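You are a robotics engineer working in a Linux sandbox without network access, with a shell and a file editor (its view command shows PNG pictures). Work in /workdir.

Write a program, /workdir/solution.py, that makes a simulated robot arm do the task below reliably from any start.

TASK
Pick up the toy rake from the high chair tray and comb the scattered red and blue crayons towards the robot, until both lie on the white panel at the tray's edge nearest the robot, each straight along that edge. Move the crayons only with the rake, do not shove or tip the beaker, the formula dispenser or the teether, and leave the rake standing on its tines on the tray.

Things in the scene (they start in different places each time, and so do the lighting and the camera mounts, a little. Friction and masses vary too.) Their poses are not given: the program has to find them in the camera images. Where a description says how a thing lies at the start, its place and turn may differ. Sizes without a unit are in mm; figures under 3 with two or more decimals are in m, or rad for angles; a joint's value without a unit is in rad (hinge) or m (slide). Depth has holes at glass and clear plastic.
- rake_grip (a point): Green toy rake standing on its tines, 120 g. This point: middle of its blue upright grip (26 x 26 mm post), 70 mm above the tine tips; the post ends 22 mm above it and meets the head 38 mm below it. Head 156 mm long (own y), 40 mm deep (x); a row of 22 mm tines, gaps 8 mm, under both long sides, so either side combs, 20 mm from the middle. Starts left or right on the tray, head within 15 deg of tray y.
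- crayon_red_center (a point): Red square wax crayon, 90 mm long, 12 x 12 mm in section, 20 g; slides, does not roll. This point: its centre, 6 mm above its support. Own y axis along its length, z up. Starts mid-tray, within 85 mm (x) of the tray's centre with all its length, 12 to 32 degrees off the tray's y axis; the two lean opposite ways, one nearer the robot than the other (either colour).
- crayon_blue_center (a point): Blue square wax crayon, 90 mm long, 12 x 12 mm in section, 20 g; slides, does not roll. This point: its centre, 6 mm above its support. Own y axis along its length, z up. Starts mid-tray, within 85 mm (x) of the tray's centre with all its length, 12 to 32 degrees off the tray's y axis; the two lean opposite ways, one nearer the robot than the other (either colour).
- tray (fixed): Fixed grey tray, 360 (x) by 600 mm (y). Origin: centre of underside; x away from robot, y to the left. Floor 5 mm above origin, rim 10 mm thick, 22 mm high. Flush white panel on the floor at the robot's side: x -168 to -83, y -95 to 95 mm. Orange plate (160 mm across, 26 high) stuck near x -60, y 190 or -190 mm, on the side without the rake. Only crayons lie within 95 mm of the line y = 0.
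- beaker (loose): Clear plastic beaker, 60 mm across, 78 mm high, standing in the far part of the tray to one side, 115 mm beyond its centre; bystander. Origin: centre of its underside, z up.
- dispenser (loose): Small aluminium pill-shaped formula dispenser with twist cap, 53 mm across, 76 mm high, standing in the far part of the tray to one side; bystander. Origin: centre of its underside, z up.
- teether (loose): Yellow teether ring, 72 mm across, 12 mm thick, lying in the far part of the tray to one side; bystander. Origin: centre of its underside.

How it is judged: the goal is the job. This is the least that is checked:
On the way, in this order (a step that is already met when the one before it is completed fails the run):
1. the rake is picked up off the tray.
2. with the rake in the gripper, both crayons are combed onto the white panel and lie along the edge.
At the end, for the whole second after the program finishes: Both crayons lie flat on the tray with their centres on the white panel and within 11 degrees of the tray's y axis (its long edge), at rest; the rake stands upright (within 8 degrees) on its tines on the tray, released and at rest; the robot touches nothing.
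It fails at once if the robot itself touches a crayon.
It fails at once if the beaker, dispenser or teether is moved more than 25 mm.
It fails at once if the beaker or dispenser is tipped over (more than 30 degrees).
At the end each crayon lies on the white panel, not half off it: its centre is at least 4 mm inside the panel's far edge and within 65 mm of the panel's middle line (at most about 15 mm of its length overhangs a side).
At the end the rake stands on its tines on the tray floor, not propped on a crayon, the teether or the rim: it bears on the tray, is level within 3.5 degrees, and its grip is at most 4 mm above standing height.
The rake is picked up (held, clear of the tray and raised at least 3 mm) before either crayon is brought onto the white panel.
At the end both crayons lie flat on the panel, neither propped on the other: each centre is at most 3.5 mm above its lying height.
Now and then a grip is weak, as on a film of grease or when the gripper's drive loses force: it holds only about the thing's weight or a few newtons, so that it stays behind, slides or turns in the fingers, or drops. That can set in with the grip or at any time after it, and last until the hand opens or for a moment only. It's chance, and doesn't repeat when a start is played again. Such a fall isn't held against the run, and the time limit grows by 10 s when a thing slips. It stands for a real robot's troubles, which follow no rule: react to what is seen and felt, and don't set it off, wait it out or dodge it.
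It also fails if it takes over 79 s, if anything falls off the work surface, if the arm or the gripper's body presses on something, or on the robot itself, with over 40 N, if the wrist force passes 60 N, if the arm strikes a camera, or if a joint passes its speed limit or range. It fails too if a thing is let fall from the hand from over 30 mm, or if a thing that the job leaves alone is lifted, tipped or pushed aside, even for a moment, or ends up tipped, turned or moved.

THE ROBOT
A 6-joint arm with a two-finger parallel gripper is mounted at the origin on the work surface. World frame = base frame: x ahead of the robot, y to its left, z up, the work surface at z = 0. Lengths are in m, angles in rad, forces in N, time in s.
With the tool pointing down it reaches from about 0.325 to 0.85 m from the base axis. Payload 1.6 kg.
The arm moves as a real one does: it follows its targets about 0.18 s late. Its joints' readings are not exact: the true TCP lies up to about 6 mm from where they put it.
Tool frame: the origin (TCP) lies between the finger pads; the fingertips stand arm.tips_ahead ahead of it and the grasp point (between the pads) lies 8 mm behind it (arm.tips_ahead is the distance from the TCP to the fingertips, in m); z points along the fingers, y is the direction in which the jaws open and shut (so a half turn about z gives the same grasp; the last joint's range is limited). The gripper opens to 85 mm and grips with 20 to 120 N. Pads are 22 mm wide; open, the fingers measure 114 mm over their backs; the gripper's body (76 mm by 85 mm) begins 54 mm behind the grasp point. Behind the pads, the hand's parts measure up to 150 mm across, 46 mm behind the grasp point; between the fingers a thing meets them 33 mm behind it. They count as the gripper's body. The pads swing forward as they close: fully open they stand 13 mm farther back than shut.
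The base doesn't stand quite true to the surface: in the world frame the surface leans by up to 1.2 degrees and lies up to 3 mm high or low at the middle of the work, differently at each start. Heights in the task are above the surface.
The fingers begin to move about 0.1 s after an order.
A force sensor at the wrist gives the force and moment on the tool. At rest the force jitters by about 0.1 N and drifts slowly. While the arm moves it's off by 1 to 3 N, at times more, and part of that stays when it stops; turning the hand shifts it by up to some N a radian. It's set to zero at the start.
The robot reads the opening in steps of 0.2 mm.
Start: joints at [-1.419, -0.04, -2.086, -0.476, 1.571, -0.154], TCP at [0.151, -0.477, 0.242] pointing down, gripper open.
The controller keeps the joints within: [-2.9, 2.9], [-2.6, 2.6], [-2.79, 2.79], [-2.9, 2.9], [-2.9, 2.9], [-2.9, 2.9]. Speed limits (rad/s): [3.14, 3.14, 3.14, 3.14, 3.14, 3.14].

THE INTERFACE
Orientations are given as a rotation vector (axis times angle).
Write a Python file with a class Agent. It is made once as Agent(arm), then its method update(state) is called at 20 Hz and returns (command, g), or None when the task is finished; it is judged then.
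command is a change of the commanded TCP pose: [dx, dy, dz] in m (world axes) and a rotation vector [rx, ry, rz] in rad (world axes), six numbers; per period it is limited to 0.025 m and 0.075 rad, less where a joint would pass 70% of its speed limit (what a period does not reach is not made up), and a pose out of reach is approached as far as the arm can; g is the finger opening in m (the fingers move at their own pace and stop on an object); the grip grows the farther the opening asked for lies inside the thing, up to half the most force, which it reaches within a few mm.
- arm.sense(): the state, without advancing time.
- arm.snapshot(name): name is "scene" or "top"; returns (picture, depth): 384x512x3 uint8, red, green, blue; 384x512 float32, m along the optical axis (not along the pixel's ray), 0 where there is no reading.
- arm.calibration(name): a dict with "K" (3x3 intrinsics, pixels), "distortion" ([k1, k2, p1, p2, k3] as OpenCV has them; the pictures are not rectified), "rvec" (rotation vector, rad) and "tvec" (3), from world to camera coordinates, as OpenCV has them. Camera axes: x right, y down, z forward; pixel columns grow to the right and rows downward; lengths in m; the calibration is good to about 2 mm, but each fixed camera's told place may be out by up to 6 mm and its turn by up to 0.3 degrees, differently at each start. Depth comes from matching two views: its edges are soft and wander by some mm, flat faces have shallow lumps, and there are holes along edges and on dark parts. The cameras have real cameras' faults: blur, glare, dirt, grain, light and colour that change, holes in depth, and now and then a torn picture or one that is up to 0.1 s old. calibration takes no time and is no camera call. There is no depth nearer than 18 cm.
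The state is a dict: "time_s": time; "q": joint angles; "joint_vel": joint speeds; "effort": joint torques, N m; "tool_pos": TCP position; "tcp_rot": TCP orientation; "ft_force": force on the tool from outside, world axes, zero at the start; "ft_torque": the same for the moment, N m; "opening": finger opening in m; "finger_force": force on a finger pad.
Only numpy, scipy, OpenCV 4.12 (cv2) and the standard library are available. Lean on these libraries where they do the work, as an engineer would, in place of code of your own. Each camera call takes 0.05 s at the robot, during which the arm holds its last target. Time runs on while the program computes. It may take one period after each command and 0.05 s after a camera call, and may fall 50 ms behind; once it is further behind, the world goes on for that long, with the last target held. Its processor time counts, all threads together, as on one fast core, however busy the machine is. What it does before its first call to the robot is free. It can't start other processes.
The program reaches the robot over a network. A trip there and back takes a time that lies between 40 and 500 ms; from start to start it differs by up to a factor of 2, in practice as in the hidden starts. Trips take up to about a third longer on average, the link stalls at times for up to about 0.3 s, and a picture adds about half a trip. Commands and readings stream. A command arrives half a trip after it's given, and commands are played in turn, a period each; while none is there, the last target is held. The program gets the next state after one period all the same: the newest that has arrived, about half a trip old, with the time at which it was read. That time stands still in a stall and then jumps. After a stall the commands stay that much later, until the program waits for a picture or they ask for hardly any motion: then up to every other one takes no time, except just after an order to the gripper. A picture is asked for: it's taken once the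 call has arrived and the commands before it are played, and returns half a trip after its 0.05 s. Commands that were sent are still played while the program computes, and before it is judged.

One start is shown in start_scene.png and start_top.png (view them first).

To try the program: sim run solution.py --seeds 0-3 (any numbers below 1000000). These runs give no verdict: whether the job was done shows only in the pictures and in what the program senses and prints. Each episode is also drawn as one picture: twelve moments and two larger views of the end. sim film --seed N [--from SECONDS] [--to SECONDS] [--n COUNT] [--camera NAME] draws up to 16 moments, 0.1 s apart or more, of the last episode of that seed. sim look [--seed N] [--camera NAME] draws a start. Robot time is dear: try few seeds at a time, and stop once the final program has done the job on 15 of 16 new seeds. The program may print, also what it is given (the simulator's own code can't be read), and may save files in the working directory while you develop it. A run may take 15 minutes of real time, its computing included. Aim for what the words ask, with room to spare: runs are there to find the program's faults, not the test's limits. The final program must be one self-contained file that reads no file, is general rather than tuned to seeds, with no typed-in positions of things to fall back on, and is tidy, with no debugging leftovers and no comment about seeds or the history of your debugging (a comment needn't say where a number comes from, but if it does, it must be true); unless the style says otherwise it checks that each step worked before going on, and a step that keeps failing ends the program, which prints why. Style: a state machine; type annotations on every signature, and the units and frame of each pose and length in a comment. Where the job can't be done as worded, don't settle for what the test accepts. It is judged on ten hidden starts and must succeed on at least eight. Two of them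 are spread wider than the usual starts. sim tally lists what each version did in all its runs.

```bash
cd /workdir; ls -la; sim --help; nproc; python3 -V
```

View /workdir/start_scene.png

View /workdir/start_top.png

```text
total 684
drwxr-xr-x  3 agent agent   4096 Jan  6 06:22 .
drwxr-xr-x 23 root  root    4096 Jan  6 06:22 ..
drwxr-xr-x  2 agent agent   4096 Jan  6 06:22 pics
-rw-r--r--  1 agent agent 278550 Jan  1  1970 start_scene.png
-rw-r--r--  1 agent agent 404383 Jan  1  1970 start_top.png
usage: sim [-h] {run,look,film,tally} ...

positional arguments:
  {run,look,film,tally}

options:
  -h, --help            show this help message and exit
4
Python 3.13.15
```

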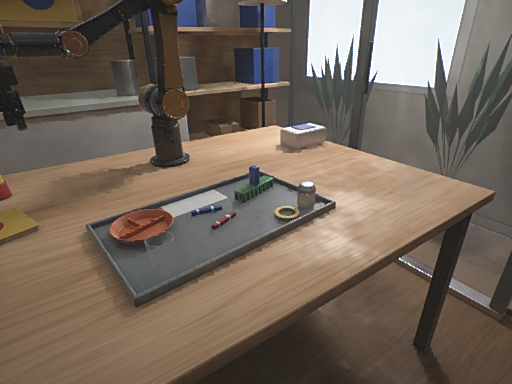

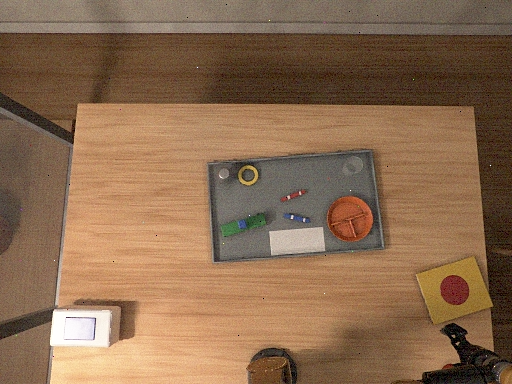

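```bash
cd /workdir; for c in run look film tally; do sim $c --help; done; ls pics; python3 -c "import cv2,scipy,numpy;print(cv2.__version__,scipy.__version__,numpy.__version__)"; python3 -c "import matplotlib"; sim tally
```

```text
usage: sim run [-h] [--seeds SEEDS] [--film] program

positional arguments:
  program

options:
  -h, --help     show this help message and exit
  --seeds SEEDS
  --film
usage: sim look [-h] [--seed SEED] [--camera CAMERA]

options:
  -h, --help       show this help message and exit
  --seed SEED
  --camera CAMERA
usage: sim film [-h] [--seed SEED] [--from START] [--to STOP] [--n N]
                [--camera CAMERA]

options:
  -h, --help       show this help message and exit
  --seed SEED
  --from START
  --to STOP
  --n N
  --camera CAMERA
usage: sim tally [-h] [program]

positional arguments:
  program

options:
  -h, --help  show this help message and exit
4.12.0 1.16.1 2.3.5
no runs yet
Traceback (most recent call last):
  File "<string>", line 1, in <module>
    import matplotlib
ModuleNotFoundError: No module named 'matplotlib'
```

```bash
cd /workdir; mkdir -p data; cat > capture.py <<'E'
import numpy as np, pickle, time, os, glob
class Agent:
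    def __init__(s, arm):
        s.arm=arm
    def update(s, st):
        a=s.arm
        d={'state':st,'tips':a.tips_ahead,'cal':{n:a.calibration(n) for n in('top','scene')}}
        ts=[a.sense()['time_s']]
        for n in('top','scene'):
            d[n]=[]
            for i in range(4):
                d[n].append(a.snapshot(n)); ts.append(a.sense()['time_s'])
        print(st,a.tips_ahead,d['cal'],ts, [x for x in dir(a) if x[0]!='_'])
        k=len(glob.glob('/workdir/data/cap*.pkl'))
        pickle.dump(d,open('/workdir/data/cap_%d.pkl'%int(time.time()*1000),'wb'))
        return None
E
time sim run capture.py --seeds 0-5; ls data pics
```

```text
seed 0: ran (4.28 s)
  peaks (forces smoothed over 0.04 s; joint_speed as a share of its limit): {'wrist_N': 0.02, 'joint_speed': 0.0}
  printed:
    {'time_s': 0.0, 'q': array([-1.4176729 , -0.03979101, -2.08864891, -0.4734309 ,  1.57144622,
           -0.15387251]), 'joint_vel': array([ 0.00090392, -0.00063426, -0.00192174, -0.00065101, -0.00199083,
           -0.00015545]), 'effort': array([-2.12798689e-02, -1.93973042e+01,  1.66332058e+01, -4.35235232e+00,
           -1.55408327e-02,  2.68292551e-02]), 'tool_pos': array([ 0.15099475, -0.47526967,  0.24064614]), 'tcp_rot': array([-2.53195405,  1.85346702,  0.0044141 ]), 'ft_force': array([0., 0., 0.]), 'ft_torque': array([-7.12216829e-05, -1.00211183e-03,  6.06187869e-04]), 'finger_force': 0.0, 'opening': 0.08537700000000001} 0.011 {'top': {'K': array([[345.12      ,   0.        , 263.21733333],
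           [  0.        , 344.74666667, 191.98      ],
           [  0.        ,   0.        ,   1.        ]]), 'distortion': array([-5.457e-02,  6.415e-02,  2.800e-04, -1.000e-05, -2.073e-02]), 'rvec': array([ 2.12413941, -2.14134682,  0.16437105]), 'tvec': array([0.02592037, 0.61050104, 1.11816211])}, 'scene': {'K': array([[312.56 ,   0.   , 259.212],
           [  0.   , 312.12 , 193.892],
           [  0.   ,   0.   ,   1.   ]]), 'distortion': array([-0.05513,  0.06234, -0.00062,  0.00087, -0.02063]), 'rvec': array([ 1.85455802,  0.99515565, -0.58748082]), 'tvec': array([-0.36252088, -0.16053557,  1.32193725])}} [0.0, 0.2583, 0.6417, 0.9917, 1.3667, 1.7083, 2.1, 2.5, 2.8667] ['MotionError', 'calibration', 'sense', 'snapshot', 'tips_ahead']
seed 1: ran (3.97 s)
  peaks (forces smoothed over 0.04 s; joint_speed as a share of its limit): {'wrist_N': 0.04, 'joint_speed': 0.0}
  printed:
    {'time_s': 0.0, 'q': array([-1.4199635 , -0.03797972, -2.08869964, -0.47343288,  1.56902244,
           -0.15378313]), 'joint_vel': array([-0.00040413,  0.00015478, -0.00153866, -0.0011511 ,  0.00194662,
            0.00151343]), 'effort': array([  0.33374024, -15.01342096,  16.59285171,  -4.33312941,
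             0.10745518,   0.06258388]), 'tool_pos': array([ 0.14939621, -0.47566656,  0.23972864]), 'tcp_rot': array([-2.53006039,  1.85669481,  0.00916215]), 'ft_force': array([0., 0., 0.]), 'ft_torque': array([0.01161505, 0.00774292, 0.00437668]), 'finger_force': 0.0, 'opening': 0.08537700000000001} 0.011 {'top': {'K': array([[345.12      ,   0.        , 263.21733333],
           [  0.        , 344.74666667, 191.98      ],
           [  0.        ,   0.        ,   1.        ]]), 'distortion': array([-5.457e-02,  6.415e-02,  2.800e-04, -1.000e-05, -2.073e-02]), 'rvec': array([ 2.11858464, -2.16175182,  0.16485905]), 'tvec': array([0.04875623, 0.60694872, 1.1437107 ])}, 'scene': {'K': array([[312.56 ,   0.   , 259.212],
           [  0.   , 312.12 , 193.892],
           [  0.   ,   0.   ,   1.   ]]), 'distortion': array([-0.05513,  0.06234, -0.00062,  0.00087, -0.02063]), 'rvec': array([ 1.82771445,  0.93921509, -0.60419063]), 'tvec': array([-0.38213482, -0.13501292,  1.31748311])}} [0.0, 0.25, 0.525, 0.8333, 1.1667, 1.5417, 1.8417, 2.1917, 2.525] ['MotionError', 'calibration', 'sense', 'snapshot', 'tips_ahead']
seed 2: ran (5.36 s)
  peaks (forces smoothed over 0.04 s; joint_speed as a share of its limit): {'wrist_N': 0.01, 'joint_speed': 0.0}
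  printed:
    {'time_s': 0.0, 'q': array([-1.41759008, -0.03975879, -2.088674  , -0.47343397,  1.57200649,
           -0.15375583]), 'joint_vel': array([-0.00066425, -0.00103082,  0.00130669,  0.00051987,  0.00089895,
           -0.00143962]), 'effort': array([-9.90803720e-02, -1.94983712e+01,  1.66434500e+01, -4.35527705e+00,
           -1.27835459e-02, -4.83371084e-02]), 'tool_pos': array([ 0.15114964, -0.47523049,  0.24061827]), 'tcp_rot': array([-2.53157172,  1.85325557,  0.00385256]), 'ft_force': array([0., 0., 0.]), 'ft_torque': array([-0.0001783 ,  0.00168741,  0.00127247]), 'finger_force': 0.0, 'opening': 0.08537700000000001} 0.011 {'top': {'K': array([[345.12      ,   0.        , 263.21733333],
           [  0.        , 344.74666667, 191.98      ],
           [  0.        ,   0.        ,   1.        ]]), 'distortion': array([-5.457e-02,  6.415e-02,  2.800e-04, -1.000e-05, -2.073e-02]), 'rvec': array([ 2.15456249, -2.1213721 ,  0.19575565]), 'tvec': array([0.01302102, 0.61304888, 1.1379371 ])}, 'scene': {'K': array([[312.56 ,   0.   , 259.212],
           [  0.   , 312.12 , 193.892],
           [  0.   ,   0.   ,   1.   ]]), 'distortion': array([-0.05513,  0.06234, -0.00062,  0.00087, -0.02063]), 'rvec': array([ 1.85501817,  0.99755408, -0.61767225]), 'tvec': array([-0.34905378, -0.17076548,  1.33347801])}} [0.0, 0.325, 0.8167, 1.3167, 1.875, 2.4083, 2.9083, 3.4167, 3.925] ['MotionError', 'calibration', 'sense', 'snapshot', 'tips_ahead']
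seed 3: ran (5.58 s)
  peaks (forces smoothed over 0.04 s; joint_speed as a share of its limit): {'wrist_N': 0.01, 'joint_speed': 0.0}
  printed:
    {'time_s': 0.0, 'q': array([-1.41760808, -0.03976488, -2.08870417, -0.4734111 ,  1.57265916,
           -0.15380058]), 'joint_vel': array([-8.32396202e-04,  7.58461210e-04, -6.37621531e-05,  1.08759967e-03,
           -2.77188879e-04, -9.47440268e-04]), 'effort': array([-3.37309842e-01, -1.98361599e+01,  1.65502951e+01, -4.26891522e+00,
           -3.43279372e-02, -9.61289760e-03]), 'tool_pos': array([ 0.15127479, -0.47519638,  0.24060155]), 'tcp_rot': array([-2.53119652,  1.85293196,  0.00317973]), 'ft_force': array([0., 0., 0.]), 'ft_torque': array([-0.00914388,  0.00143218,  0.00697061]), 'finger_force': 0.0, 'opening': 0.08537700000000001} 0.011 {'top': {'K': array([[345.12      ,   0.        , 263.21733333],
           [  0.        , 344.74666667, 191.98      ],
           [  0.        ,   0.        ,   1.        ]]), 'distortion': array([-5.457e-02,  6.415e-02,  2.800e-04, -1.000e-05, -2.073e-02]), 'rvec': array([ 2.15727151, -2.10938435,  0.15223789]), 'tvec': array([0.03428725, 0.59005761, 1.14266946])}, 'scene': {'K': array([[312.56 ,   0.   , 259.212],
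           [  0.   , 312.12 , 193.892],
           [  0.   ,   0.   ,   1.   ]]), 'distortion': array([-0.05513,  0.06234, -0.00062,  0.00087, -0.02063]), 'rvec': array([ 1.86677586,  1.00490097, -0.58693248]), 'tvec': array([-0.35528811, -0.18715813,  1.3299952 ])}} [0.0, 0.375, 0.875, 1.3167, 1.925, 2.475, 3.0083, 3.6083, 4.0917] ['MotionError', 'calibration', 'sense', 'snapshot', 'tips_ahead']
seed 4: ran (5.48 s)
  peaks (forces smoothed over 0.04 s; joint_speed as a share of its limit): {'wrist_N': 0.01, 'joint_speed': 0.0}
  printed:
    {'time_s': 0.0, 'q': array([-1.4199468 , -0.03975793, -2.08868828, -0.47340594,  1.57059887,
           -0.15380361]), 'joint_vel': array([-0.00015029,  0.00031703, -0.00068832, -0.00069003, -0.00069693,
            0.00041007]), 'effort': array([  0.24687517, -19.88078201,  16.53887561,  -4.32024211,
            -0.03308873,  -0.036711  ]), 'tool_pos': array([ 0.14973383, -0.47561893,  0.24060478]), 'tcp_rot': array([-2.53020589,  1.85673954,  0.00545788]), 'ft_force': array([0., 0., 0.]), 'ft_torque': array([ 0.00162205, -0.00303378,  0.0141966 ]), 'finger_force': 0.0, 'opening': 0.08537700000000001} 0.011 {'top': {'K': array([[345.12      ,   0.        , 263.21733333],
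           [  0.        , 344.74666667, 191.98      ],
           [  0.        ,   0.        ,   1.        ]]), 'distortion': array([-5.457e-02,  6.415e-02,  2.800e-04, -1.000e-05, -2.073e-02]), 'rvec': array([ 2.14370115, -2.12051182,  0.16060674]), 'tvec': array([0.03454684, 0.61182691, 1.14566584])}, 'scene': {'K': array([[312.56 ,   0.   , 259.212],
           [  0.   , 312.12 , 193.892],
           [  0.   ,   0.   ,   1.   ]]), 'distortion': array([-0.05513,  0.06234, -0.00062,  0.00087, -0.02063]), 'rvec': array([ 1.83404827,  0.97556716, -0.64048229]), 'tvec': array([-0.36211491, -0.12061978,  1.33461413])}} [0.0, 0.3417, 0.9667, 1.4917, 1.975, 2.425, 3.0167, 3.4833, 3.9667] ['MotionError', 'calibration', 'sense', 'snapshot', 'tips_ahead']
seed 5: ran (4.4 s)
  peaks (forces smoothed over 0.04 s; joint_speed as a share of its limit): {'wrist_N': 0.01, 'joint_speed': 0.0}
  printed:
    {'time_s': 0.0, 'q': array([-1.41762183, -0.03979448, -2.0863534 , -0.47346607,  1.57237578,
           -0.15384561]), 'joint_vel': array([ 5.81053113e-04,  1.85723592e-03, -5.40703027e-04, -1.19144686e-03,
            2.28352018e-04, -4.19298087e-05]), 'effort': array([ -0.07416152, -19.60202055,  19.7580076 ,  -4.31981938,
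            -0.08750388,   0.03128492]), 'tool_pos': array([ 0.15134345, -0.47607756,  0.2418208 ]), 'tcp_rot': array([-2.53278072e+00,  1.85402577e+00,  7.94328598e-04]), 'ft_force': array([0., 0., 0.]), 'ft_torque': array([-0.01366268, -0.00480531, -0.00116562]), 'finger_force': 0.0, 'opening': 0.08537700000000001} 0.011 {'top': {'K': array([[345.12      ,   0.        , 263.21733333],
           [  0.        , 344.74666667, 191.98      ],
           [  0.        ,   0.        ,   1.        ]]), 'distortion': array([-5.457e-02,  6.415e-02,  2.800e-04, -1.000e-05, -2.073e-02]), 'rvec': array([ 2.12212566, -2.15658983,  0.17043413]), 'tvec': array([0.03385359, 0.59933745, 1.13087737])}, 'scene': {'K': array([[312.56 ,   0.   , 259.212],
           [  0.   , 312.12 , 193.892],
           [  0.   ,   0.   ,   1.   ]]), 'distortion': array([-0.05513,  0.06234, -0.00062,  0.00087, -0.02063]), 'rvec': array([ 1.82619916,  0.9843142 , -0.5733631 ]), 'tvec': array([-0.37317863, -0.15607511,  1.32278531])}} [0.0, 0.4167, 0.8, 1.15, 1.5, 1.8167, 2.2, 2.6417, 3.0] ['MotionError', 'calibration', 'sense', 'snapshot', 'tips_ahead']
6 run
data:
cap_1799216620547.pkl
cap_1799216620881.pkl
cap_1799216621158.pkl
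cap_1799216623854.pkl
cap_1799216639054.pkl
cap_1799216641329.pkl

pics:

real	0m41.858s
user	0m0.046s
sys	0m0.030s
```

```bash
cd /workdir; cat > dev.py <<'E'
import numpy as np, cv2, pickle, glob
def load(): return [pickle.load(open(f,'rb')) for f in sorted(glob.glob('data/cap*.pkl'))]
def cloud(cal,dep):
    v,u=np.mgrid[:384,:512]
    n=cv2.undistortPoints(np.stack([u,v],-1).reshape(-1,1,2).astype(float),cal['K'],cal['distortion']).reshape(384,512,2)
    P=np.dstack([n,np.ones((384,512))])*dep[...,None]
    R=cv2.Rodrigues(cal['rvec'])[0]
    return (P-cal['tvec'])@R
E
cat > v1.py <<'E'
from dev import *
D=load()
rows=[];rows2=[]
for d in D:
    for n in ('top','scene'):
        c=d['cal'][n];R=cv2.Rodrigues(c['rvec'])[0];print(n,-R.T@c['tvec'])
    im,dep=d['top'][0]
    z=cloud(d['cal']['top'],dep)[...,2]
    zc=cv2.applyColorMap(np.clip((z+.01)/.06*255,0,255).astype('u1'),cv2.COLORMAP_TURBO);zc[dep==0]=0
    s=np.s_[130:290,180:410]
    rows.append(np.hstack([cv2.resize(x[s],None,fx=3,fy=3,interpolation=cv2.INTER_CUBIC) for x in(im[...,::-1],zc)]))
    im,dep=d['scene'][0]
    z=cloud(d['cal']['scene'],dep)[...,2]
    zc=cv2.applyColorMap(np.clip((z+.01)/.1*255,0,255).astype('u1'),cv2.COLORMAP_TURBO);zc[dep==0]=0
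    s=np.s_[140:320,60:360]
    rows2.append(np.hstack([cv2.resize(x[s],None,fx=3,fy=3,interpolation=cv2.INTER_CUBIC) for x in(im[...,::-1],zc)]))
cv2.imwrite('a.png',np.vstack(rows[:3]));cv2.imwrite('b.png',np.vstack(rows[3:]));cv2.imwrite('c.png',np.vstack(rows2[:3]))
E
python3 v1.py
```

View /workdir/a.png

View /workdir/b.png

View /workdir/c.png

```text
top [0.42407036 0.03698516 1.22377878]
scene [ 1.24246664 -0.41679406  0.42728983]
top [0.42174058 0.01168721 1.20235942]
scene [ 1.23269314 -0.4011524   0.47355625]
top [0.41093672 0.03559394 1.22505649]
scene [ 1.25020984 -0.39607207  0.45745521]
top [0.40398067 0.02875492 1.22106915]
scene [ 1.24179653 -0.40782106  0.47092294]
top [0.41422064 0.02666731 1.21117513]
scene [ 1.23902018 -0.41591571  0.45301858]
top [0.41929897 0.02687221 1.2294479 ]
scene [ 1.25405455 -0.37842297  0.45936309]
```

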